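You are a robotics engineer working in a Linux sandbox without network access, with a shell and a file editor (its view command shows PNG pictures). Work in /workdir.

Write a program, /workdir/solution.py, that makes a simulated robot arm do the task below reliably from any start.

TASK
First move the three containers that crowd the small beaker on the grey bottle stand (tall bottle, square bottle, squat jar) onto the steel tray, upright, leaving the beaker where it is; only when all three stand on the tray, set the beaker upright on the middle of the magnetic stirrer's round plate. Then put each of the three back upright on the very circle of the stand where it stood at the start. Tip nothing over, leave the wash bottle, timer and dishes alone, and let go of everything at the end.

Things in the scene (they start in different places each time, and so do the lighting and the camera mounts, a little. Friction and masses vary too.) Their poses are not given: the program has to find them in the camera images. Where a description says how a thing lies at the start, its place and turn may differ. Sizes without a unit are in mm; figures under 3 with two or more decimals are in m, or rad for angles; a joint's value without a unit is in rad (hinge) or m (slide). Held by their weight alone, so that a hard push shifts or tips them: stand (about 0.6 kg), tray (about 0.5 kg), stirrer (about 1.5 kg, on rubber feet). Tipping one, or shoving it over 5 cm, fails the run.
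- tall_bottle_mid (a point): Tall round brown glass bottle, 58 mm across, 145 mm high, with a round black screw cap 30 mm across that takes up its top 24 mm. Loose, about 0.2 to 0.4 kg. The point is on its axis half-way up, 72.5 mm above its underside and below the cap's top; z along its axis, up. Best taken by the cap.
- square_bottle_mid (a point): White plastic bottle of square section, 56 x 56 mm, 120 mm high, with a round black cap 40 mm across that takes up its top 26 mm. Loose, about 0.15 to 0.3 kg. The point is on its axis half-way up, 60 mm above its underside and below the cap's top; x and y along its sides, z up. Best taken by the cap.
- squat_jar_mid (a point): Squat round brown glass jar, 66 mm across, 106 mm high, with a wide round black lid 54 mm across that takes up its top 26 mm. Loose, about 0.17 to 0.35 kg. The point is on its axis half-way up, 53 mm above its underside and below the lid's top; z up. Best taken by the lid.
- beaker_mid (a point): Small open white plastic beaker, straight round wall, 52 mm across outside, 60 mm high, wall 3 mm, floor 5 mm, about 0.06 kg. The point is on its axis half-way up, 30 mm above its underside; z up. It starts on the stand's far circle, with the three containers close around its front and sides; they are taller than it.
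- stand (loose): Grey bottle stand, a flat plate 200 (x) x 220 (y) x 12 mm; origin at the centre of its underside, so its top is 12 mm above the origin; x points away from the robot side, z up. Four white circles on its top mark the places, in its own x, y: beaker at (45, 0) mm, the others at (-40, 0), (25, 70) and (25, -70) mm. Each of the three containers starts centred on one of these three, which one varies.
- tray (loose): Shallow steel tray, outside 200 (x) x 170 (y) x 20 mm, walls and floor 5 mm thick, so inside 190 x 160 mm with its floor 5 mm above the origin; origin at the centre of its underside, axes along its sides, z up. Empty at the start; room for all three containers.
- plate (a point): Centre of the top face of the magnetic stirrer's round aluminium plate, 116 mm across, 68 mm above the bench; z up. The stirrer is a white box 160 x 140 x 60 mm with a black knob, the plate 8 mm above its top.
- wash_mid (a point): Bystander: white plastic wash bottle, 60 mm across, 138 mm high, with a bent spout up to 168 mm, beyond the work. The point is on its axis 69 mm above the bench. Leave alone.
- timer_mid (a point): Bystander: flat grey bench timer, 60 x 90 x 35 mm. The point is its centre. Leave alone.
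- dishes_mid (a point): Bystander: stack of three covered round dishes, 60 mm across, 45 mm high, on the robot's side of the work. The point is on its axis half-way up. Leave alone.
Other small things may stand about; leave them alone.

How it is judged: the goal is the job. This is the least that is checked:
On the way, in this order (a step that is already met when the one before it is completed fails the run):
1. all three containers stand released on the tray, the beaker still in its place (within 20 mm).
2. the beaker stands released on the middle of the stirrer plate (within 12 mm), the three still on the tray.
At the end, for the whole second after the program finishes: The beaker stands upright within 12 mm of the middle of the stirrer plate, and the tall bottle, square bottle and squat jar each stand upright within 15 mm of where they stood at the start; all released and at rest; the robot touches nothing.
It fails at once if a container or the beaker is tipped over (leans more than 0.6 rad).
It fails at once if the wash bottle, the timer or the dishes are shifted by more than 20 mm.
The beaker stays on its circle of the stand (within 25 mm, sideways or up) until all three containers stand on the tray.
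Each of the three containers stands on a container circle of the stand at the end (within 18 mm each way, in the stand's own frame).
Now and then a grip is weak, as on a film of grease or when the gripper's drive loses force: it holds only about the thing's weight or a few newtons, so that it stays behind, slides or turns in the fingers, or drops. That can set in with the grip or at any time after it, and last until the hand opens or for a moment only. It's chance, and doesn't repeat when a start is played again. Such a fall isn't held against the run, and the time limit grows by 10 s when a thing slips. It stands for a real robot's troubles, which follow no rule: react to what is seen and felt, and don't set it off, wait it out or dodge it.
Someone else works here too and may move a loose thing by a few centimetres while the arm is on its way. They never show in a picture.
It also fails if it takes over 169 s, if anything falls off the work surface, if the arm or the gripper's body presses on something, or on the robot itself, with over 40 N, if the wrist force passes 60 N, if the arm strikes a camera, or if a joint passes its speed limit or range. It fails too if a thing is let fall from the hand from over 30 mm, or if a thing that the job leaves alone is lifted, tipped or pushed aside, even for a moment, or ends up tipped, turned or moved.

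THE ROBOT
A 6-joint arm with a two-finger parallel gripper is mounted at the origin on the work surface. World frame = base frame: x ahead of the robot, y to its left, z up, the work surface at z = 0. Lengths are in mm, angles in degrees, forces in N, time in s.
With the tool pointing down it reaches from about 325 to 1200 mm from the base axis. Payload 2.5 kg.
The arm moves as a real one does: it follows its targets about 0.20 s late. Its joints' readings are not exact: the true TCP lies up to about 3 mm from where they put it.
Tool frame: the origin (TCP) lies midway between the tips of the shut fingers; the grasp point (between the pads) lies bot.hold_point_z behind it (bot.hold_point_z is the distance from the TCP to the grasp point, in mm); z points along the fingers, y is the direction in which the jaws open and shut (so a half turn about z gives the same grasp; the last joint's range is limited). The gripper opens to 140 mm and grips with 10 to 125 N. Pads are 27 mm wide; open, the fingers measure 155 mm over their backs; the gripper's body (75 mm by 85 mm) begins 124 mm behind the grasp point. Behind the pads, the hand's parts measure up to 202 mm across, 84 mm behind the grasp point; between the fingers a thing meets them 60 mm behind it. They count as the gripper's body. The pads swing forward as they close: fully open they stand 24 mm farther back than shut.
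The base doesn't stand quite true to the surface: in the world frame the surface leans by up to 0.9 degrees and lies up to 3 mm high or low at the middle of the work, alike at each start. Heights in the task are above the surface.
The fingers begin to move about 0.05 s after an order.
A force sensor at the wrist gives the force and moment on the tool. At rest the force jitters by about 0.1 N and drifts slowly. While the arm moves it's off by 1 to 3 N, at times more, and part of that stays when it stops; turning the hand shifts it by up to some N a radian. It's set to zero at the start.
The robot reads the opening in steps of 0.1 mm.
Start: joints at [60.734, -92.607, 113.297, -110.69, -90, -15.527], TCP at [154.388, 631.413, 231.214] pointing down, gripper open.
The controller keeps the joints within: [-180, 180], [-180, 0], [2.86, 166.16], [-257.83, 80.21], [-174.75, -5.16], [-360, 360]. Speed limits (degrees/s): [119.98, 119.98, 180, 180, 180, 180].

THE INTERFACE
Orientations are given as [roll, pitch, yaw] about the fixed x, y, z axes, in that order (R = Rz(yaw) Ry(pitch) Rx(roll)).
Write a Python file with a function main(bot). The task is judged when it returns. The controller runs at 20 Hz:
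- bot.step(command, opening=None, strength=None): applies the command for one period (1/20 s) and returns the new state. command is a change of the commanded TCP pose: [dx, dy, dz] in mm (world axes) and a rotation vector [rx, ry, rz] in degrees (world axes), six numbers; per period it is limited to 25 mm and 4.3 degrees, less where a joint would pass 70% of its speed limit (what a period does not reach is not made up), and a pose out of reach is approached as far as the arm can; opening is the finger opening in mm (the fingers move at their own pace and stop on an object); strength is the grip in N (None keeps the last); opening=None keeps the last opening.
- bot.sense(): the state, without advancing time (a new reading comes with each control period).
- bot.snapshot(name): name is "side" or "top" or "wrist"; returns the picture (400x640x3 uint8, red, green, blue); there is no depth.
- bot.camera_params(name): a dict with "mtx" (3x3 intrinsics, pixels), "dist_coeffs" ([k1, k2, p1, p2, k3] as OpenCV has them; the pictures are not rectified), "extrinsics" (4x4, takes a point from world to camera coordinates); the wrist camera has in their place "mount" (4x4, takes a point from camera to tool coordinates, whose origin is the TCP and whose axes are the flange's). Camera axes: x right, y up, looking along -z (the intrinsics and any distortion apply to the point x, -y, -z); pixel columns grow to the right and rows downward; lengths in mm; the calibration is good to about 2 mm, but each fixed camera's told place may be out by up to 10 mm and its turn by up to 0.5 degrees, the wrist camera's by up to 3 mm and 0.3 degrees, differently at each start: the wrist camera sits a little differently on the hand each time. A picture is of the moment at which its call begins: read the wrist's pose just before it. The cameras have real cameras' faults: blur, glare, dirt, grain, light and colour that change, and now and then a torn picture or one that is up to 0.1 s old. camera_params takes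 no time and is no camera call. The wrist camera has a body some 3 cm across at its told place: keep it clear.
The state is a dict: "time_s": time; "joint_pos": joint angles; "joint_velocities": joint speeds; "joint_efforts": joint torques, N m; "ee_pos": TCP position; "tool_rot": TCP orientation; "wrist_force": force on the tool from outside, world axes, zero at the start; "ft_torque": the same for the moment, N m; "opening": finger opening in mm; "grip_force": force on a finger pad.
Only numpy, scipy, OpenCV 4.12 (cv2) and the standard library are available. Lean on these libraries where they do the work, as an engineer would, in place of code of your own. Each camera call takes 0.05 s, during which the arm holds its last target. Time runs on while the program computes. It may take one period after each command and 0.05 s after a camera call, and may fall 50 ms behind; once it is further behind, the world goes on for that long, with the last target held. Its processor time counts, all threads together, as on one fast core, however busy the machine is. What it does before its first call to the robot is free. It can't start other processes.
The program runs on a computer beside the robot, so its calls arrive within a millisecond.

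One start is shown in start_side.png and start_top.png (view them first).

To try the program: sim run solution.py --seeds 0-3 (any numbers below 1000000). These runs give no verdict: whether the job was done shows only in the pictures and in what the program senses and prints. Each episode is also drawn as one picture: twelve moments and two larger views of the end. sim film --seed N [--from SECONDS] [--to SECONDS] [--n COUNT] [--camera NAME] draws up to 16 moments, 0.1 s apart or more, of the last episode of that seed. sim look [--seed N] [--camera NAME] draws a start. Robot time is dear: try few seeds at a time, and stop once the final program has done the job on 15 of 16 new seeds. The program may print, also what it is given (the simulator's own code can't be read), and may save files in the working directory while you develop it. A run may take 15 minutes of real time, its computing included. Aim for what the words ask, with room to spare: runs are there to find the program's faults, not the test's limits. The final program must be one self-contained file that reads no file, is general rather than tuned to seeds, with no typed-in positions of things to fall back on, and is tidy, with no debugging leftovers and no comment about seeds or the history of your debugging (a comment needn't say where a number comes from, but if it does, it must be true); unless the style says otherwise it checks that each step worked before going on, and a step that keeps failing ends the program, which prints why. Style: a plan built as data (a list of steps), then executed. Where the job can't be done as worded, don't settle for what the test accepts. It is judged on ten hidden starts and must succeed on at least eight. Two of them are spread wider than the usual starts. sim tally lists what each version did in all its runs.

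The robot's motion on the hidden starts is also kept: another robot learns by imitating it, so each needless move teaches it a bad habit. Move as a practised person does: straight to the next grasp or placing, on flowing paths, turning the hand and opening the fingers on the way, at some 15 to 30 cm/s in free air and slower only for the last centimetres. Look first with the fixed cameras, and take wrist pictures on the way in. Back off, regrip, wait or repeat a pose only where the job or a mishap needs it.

View /workdir/start_side.png

View /workdir/start_top.png

```bash
cd /workdir; ls -la; sim --help; nproc; python3 -c "import numpy, scipy, cv2; print(numpy.__version__, scipy.__version__, cv2.__version__)"; python3 -c "import matplotlib"
```

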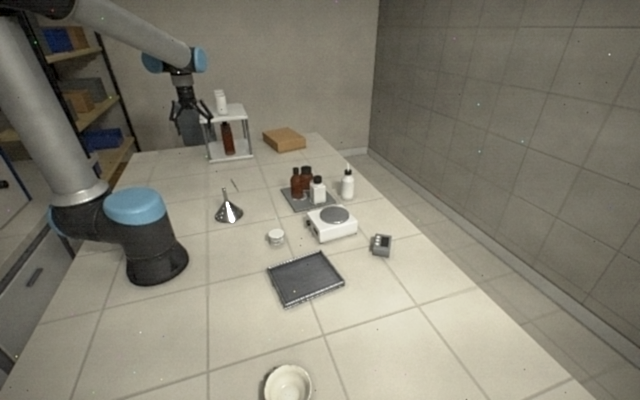

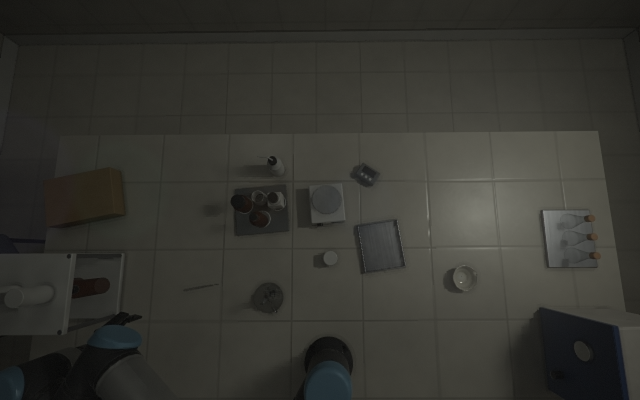

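```text
total 520
drwxr-xr-x  3 agent agent   4096 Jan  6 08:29 .
drwxr-xr-x 23 root  root    4096 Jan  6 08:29 ..
drwxr-xr-x  2 agent agent   4096 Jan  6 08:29 pics
-rw-r--r--  1 agent agent 299530 Jan  1  1970 start_side.png
-rw-r--r--  1 agent agent 214777 Jan  1  1970 start_top.png
usage: sim [-h] {run,look,film,tally} ...

positional arguments:
  {run,look,film,tally}

options:
  -h, --help            show this help message and exit
4
2.3.5 1.16.1 4.12.0
Traceback (most recent call last):
  File "<string>", line 1, in <module>
    import matplotlib
ModuleNotFoundError: No module named 'matplotlib'
```

```bash
cd /workdir; sim run --help; sim look --help; sim film --help; sim tally; ls pics
cat > probe.py <<'E'
import numpy as np, cv2, pickle
def main(bot):
    np.set_printoptions(precision=3, suppress=True)
    print(bot.sense(), bot.hold_point_z, [a for a in dir(bot) if a[0]!='_'])
    for n in ('side','top','wrist'):
        print(n, bot.camera_params(n))
        cv2.imwrite(f'/workdir/p_{n}.png', bot.snapshot(n)[...,::-1])
E
sim run probe.py --seeds 0
```

```text
usage: sim run [-h] [--seeds SEEDS] [--film] program

positional arguments:
  program

options:
  -h, --help     show this help message and exit
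  --seeds SEEDS
  --film
usage: sim look [-h] [--seed SEED] [--camera CAMERA]

options:
  -h, --help       show this help message and exit
  --seed SEED
  --camera CAMERA
usage: sim film [-h] [--seed SEED] [--from START] [--to STOP] [--n N]
                [--camera CAMERA]

options:
  -h, --help       show this help message and exit
  --seed SEED
  --from START
  --to STOP
  --n N
  --camera CAMERA
no runs yet
seed 0: ran (1.45 s)
  peaks (forces smoothed over 0.04 s; joint_speed as a share of its limit): {'wrist_N': 0.03, 'joint_speed': 0.0}
  printed:
    {'time_s': 0.0, 'joint_pos': array([  60.733,  -92.607,  113.297, -110.69 ,  -90.   ,  -15.528]), 'joint_velocities': array([ 0.031, -0.027, -0.083, -0.056, -0.088, -0.008]), 'joint_efforts': array([  0.201, -40.114, -44.705,  -4.317,   0.015,   0.016]), 'ee_pos': array([154.388, 631.407, 231.209]), 'tool_rot': array([180.   ,   0.   ,  76.261]), 'wrist_force': array([0., 0., 0.]), 'ft_torque': array([-0.   , -0.001,  0.   ]), 'grip_force': 0.0, 'opening': 139.971} 18.8 ['Unreachable', 'camera_params', 'hold_point_z', 'sense', 'snapshot', 'step']
    side {'mtx': array([[291.411,   0.   , 320.622],
           [  0.   , 291.233, 203.589],
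           [  0.   ,   0.   ,   1.   ]]), 'dist_coeffs': array([0., 0., 0., 0., 0.]), 'extrinsics': array([[    0.954,    -0.301,     0.011,  -564.025],
           [    0.155,     0.52 ,     0.84 ,  -161.123],
           [   -0.258,    -0.8  ,     0.542, -1018.042],
           [    0.   ,     0.   ,     0.   ,     1.   ]])}
    top {'mtx': array([[291.928,   0.   , 324.289],
           [  0.   , 291.928, 207.894],
           [  0.   ,   0.   ,   1.   ]]), 'dist_coeffs': array([0., 0., 0., 0., 0.]), 'extrinsics': array([[   -0.01 ,    -1.   ,     0.008,    15.493],
           [    0.986,    -0.009,     0.164,  -600.397],
           [   -0.164,     0.009,     0.986, -1121.722],
           [    0.   ,     0.   ,     0.   ,     1.   ]])}
    wrist {'mtx': array([[389.92,   0.  , 318.7 ],
           [  0.  , 389.38, 199.3 ],
           [  0.  ,   0.  ,   1.  ]]), 'dist_coeffs': array([-0.054,  0.062,  0.   ,  0.   , -0.021]), 'mount': array([[  -0.001,    0.976,    0.216,   73.012],
           [   1.   ,    0.   ,    0.001,  -13.078],
           [   0.001,    0.216,   -0.976, -225.422],
           [   0.   ,    0.   ,    0.   ,    1.   ]])}
1 run
```

```bash
cd /workdir; mkdir -p d; cat > probe.py <<'E'
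import numpy as np, cv2, pickle
def main(bot):
    D={'s':bot.sense()}
    for n in ('side','top','wrist'):
        D[n]=(bot.camera_params(n), [bot.snapshot(n) for _ in range(3 if n!='wrist' else 1)])
    k='%.2f'%D['top'][0]['extrinsics'][0,3]+'_%.2f'%D['top'][0]['extrinsics'][1,3]
    print(k, D['s']['ee_pos'], D['s']['tool_rot'], np.linalg.inv(D['side'][0]['extrinsics'])[:3,3],np.linalg.inv(D['top'][0]['extrinsics'])[:3,3])
    pickle.dump(D,open(f'/workdir/d/{k}.pkl','wb'))
E
sim run probe.py --seeds 0-11 > probe.log; cat probe.log | grep -v -e peaks -e printed; ls d pics
```

View /workdir/p_wrist.png

```text
seed 0: ran (1.65 s)
    15.49_-600.40 [154.38823149 631.40712929 231.20893275] [1.79999908e+02 3.14157468e-04 7.62611437e+01] [ 299.88168183 -899.90694471  693.34851256] [ 408.0793696    20.83076967 1204.99505929]
seed 1: ran (1.65 s)
    41.18_-590.78 [154.38740104 631.4145402  231.21166614] [ 1.79999867e+02 -1.97422040e-04  7.62605810e+01] [ 299.49416016 -885.89820696  708.15610347] [ 385.54739879   33.02782386 1222.70065915]
seed 2: ran (1.65 s)
    2.20_-604.68 [154.38236952 631.41106845 231.20837958] [1.79999653e+02 4.22860007e-04 7.62607670e+01] [ 296.77479359 -879.35830861  730.56675573] [ 400.44010604   48.13306564 1232.44808851]
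seed 3: ran (1.65 s)
    19.84_-580.36 [154.38318903 631.41582584 231.21303516] [-1.79999663e+02 -2.26025937e-04  7.62608899e+01] [ 279.32796301 -872.20236234  695.6614449 ] [ 413.00373166   31.58478178 1232.67680293]
seed 4: ran (1.65 s)
    25.37_-595.52 [154.38386199 631.41094594 231.20896003] [-1.79999882e+02  4.40480867e-04  7.62608652e+01] [ 314.87704844 -914.32337841  723.06216197] [ 387.41626976   19.35504667 1224.43762467]
seed 5: ran (1.65 s)
    23.02_-587.41 [154.38541102 631.41619695 231.21560807] [ 1.79999847e+02 -7.79108041e-04  7.62613688e+01] [ 280.28482449 -889.55215862  715.75935917] [ 397.61979961   43.50414855 1213.17512792]
seed 6: ran (1.65 s)
    -1.91_-601.08 [154.39351861 631.41086788 231.21557808] [ 1.79999329e+02 -3.17328710e-04  7.62599927e+01] [ 298.31964354 -895.48551652  709.72550324] [ 422.99371417   18.53965674 1218.71860292]
seed 7: ran (1.65 s)
    15.78_-593.75 [154.39115519 631.41665939 231.21276383] [ 1.79999829e+02 -6.10415886e-04  7.62608561e+01] [ 280.36050147 -901.79111993  716.15108049] [ 381.40416303   21.39069352 1207.80867738]
seed 8: ran (1.65 s)
    -14.10_-596.96 [154.38665762 631.41766656 231.21961305] [-1.79999915e+02 -5.64873596e-04  7.62602801e+01] [ 313.18230657 -900.20135399  734.81904721] [ 419.49196946   38.27319849 1222.04618275]
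seed 9: ran (1.65 s)
    35.91_-608.34 [154.37944772 631.40400417 231.20854687] [1.79999684e+02 8.94688815e-04 7.62609676e+01] [ 312.15726926 -881.95521716  714.62812   ] [ 400.49295634   33.30233427 1229.4290533 ]
seed 10: ran (1.65 s)
    -6.44_-575.95 [154.3849394  631.41222713 231.20635049] [-1.79999728e+02  6.27396750e-04  7.62610403e+01] [ 316.43596237 -877.34743805  734.92892087] [ 424.68456679   19.69133113 1234.05922736]
seed 11: ran (1.65 s)
    35.55_-588.84 [154.38581634 631.42324664 231.21933891] [ 1.79999727e+02 -1.36578209e-03  7.62607079e+01] [ 307.83904303 -902.0688726   740.3102032 ] [ 392.35036513   23.57738906 1234.98435897]
12 run
d:
-1.91_-601.08.pkl
-14.10_-596.96.pkl
-6.44_-575.95.pkl
15.49_-600.40.pkl
15.78_-593.75.pkl
19.84_-580.36.pkl
2.20_-604.68.pkl
23.02_-587.41.pkl
25.37_-595.52.pkl
35.55_-588.84.pkl
35.91_-608.34.pkl
41.18_-590.78.pkl

pics:
```

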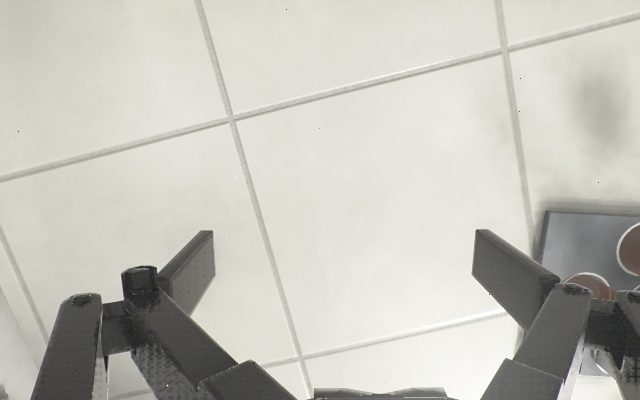

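```bash
cd /workdir; python3 - <<'E'
import re,os,pickle,cv2,numpy as np
ks=re.findall(r'\n    (\S+_\S+) ',open('probe.log').read())
for i,k in enumerate(ks): os.rename(f'd/{k}.pkl',f'd/s{i}.pkl')
for n in ('top','side'):
    ims=[pickle.load(open(f'd/s{i}.pkl','rb'))[n][1][0][...,::-1] for i in range(12)]
    cv2.imwrite(f'm_{n}.png',np.vstack([np.hstack(ims[i*3:i*3+3]) for i in range(4)]))
E
```

View /workdir/m_top.png

View /workdir/m_side.png

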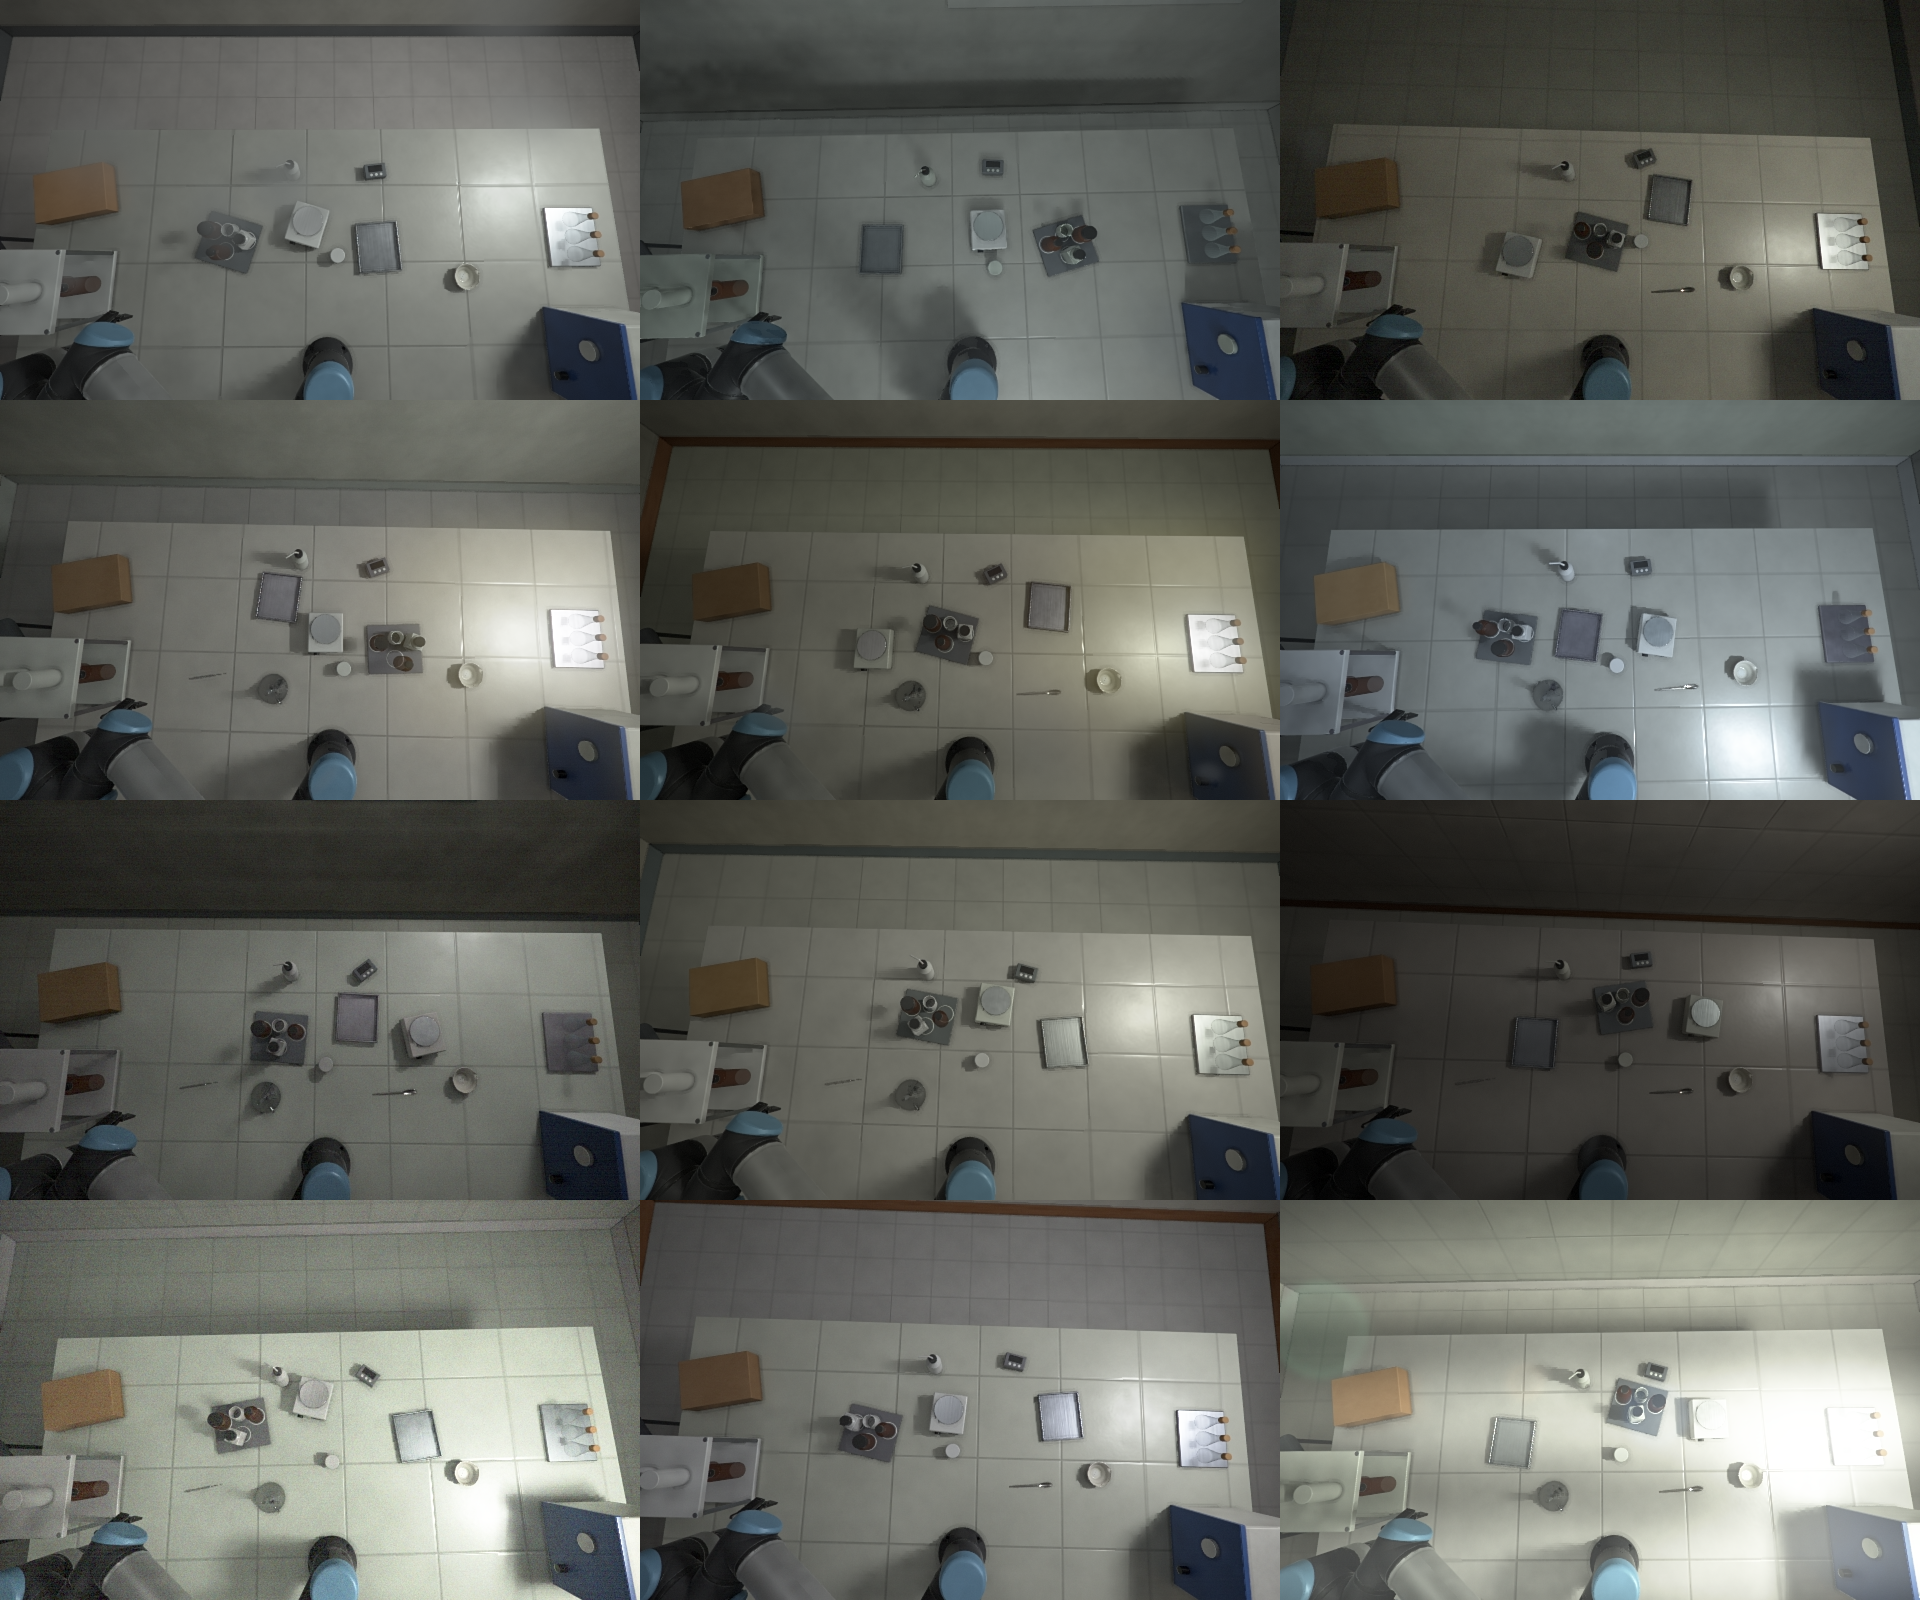

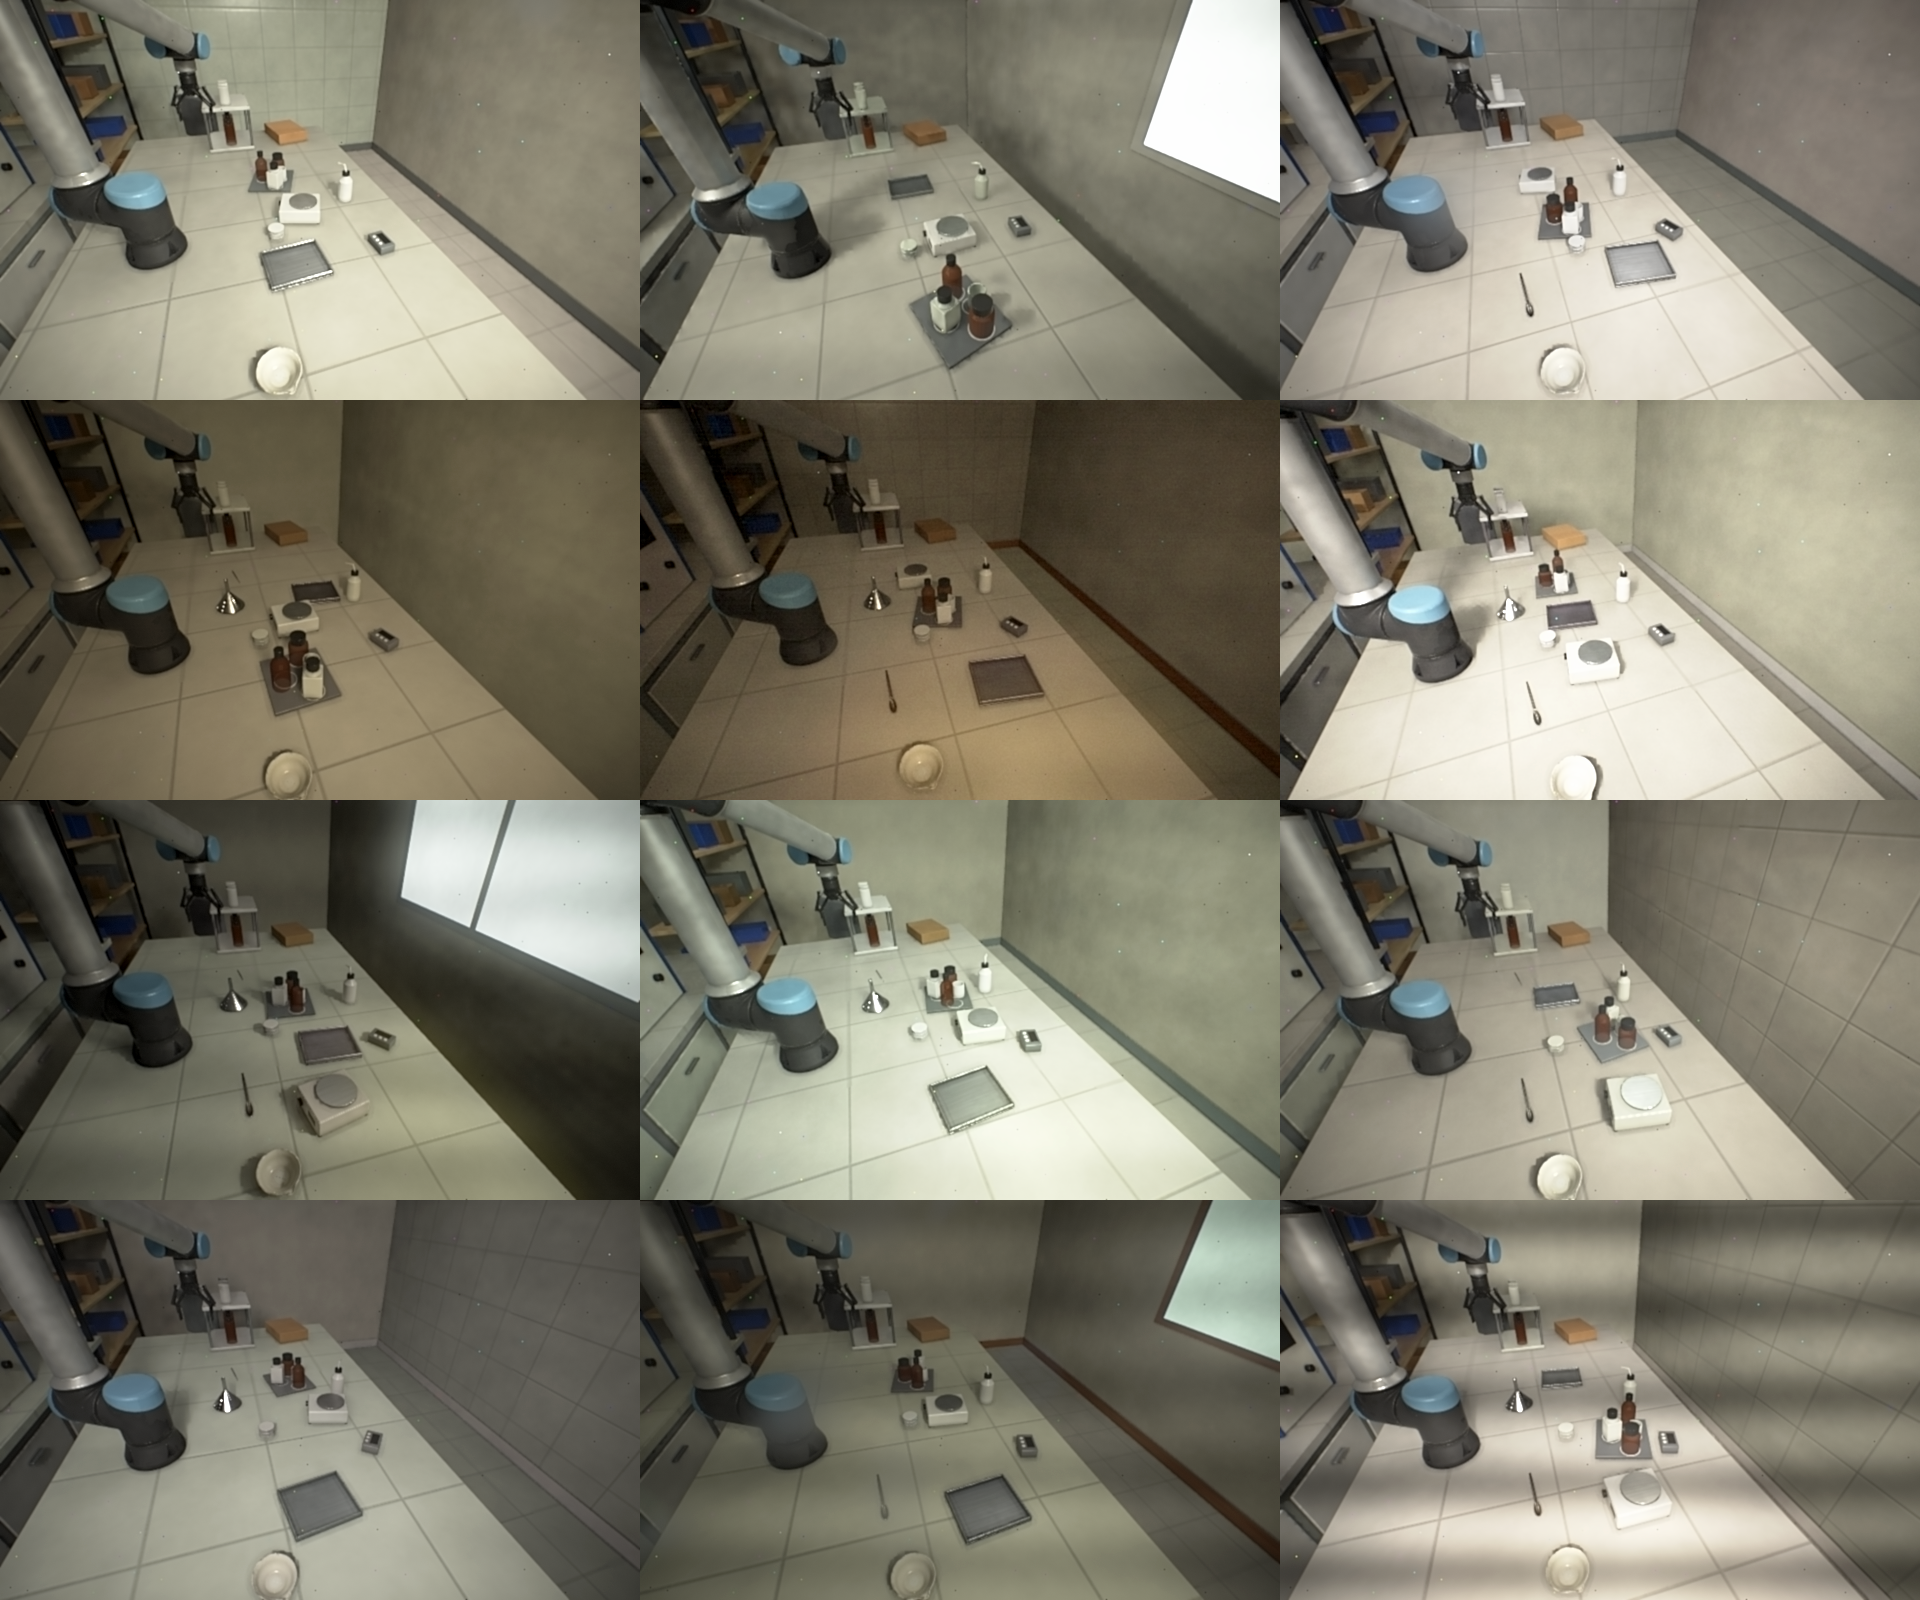

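```bash
cd /workdir; cat > rect.py <<'E'
import pickle,cv2,numpy as np
def proj(p,P):
    E=p['extrinsics'];c=P@E[:3,:3].T+E[:3,3];K=p['mtx']
    return np.stack([K[0,0]*c[...,0]/-c[...,2]+K[0,2],K[1,1]*c[...,1]/c[...,2]+K[1,2]],-1)
ims=[]
for i in range(12):
    D=pickle.load(open(f'd/s{i}.pkl','rb'));p,I=D['top']
    I=np.mean(I,0).astype(np.float32)
    X,Y=np.meshgrid(np.arange(950,250,-1.75),np.arange(560,-560,-1.75),indexing='ij')
    uv=proj(p,np.stack([X,Y,0*X+12],-1)).astype(np.float32)
    R=cv2.remap(I,uv[...,0],uv[...,1],cv2.INTER_CUBIC)
    R=R/np.median(R,(0,1))*170
    ims.append(np.clip(R,0,255).astype(np.uint8)[...,::-1])
cv2.imwrite('m.png',np.vstack([np.hstack(ims[i*3:i*3+3]) for i in range(4)]))
E
python3 rect.py
```

View /workdir/m.png

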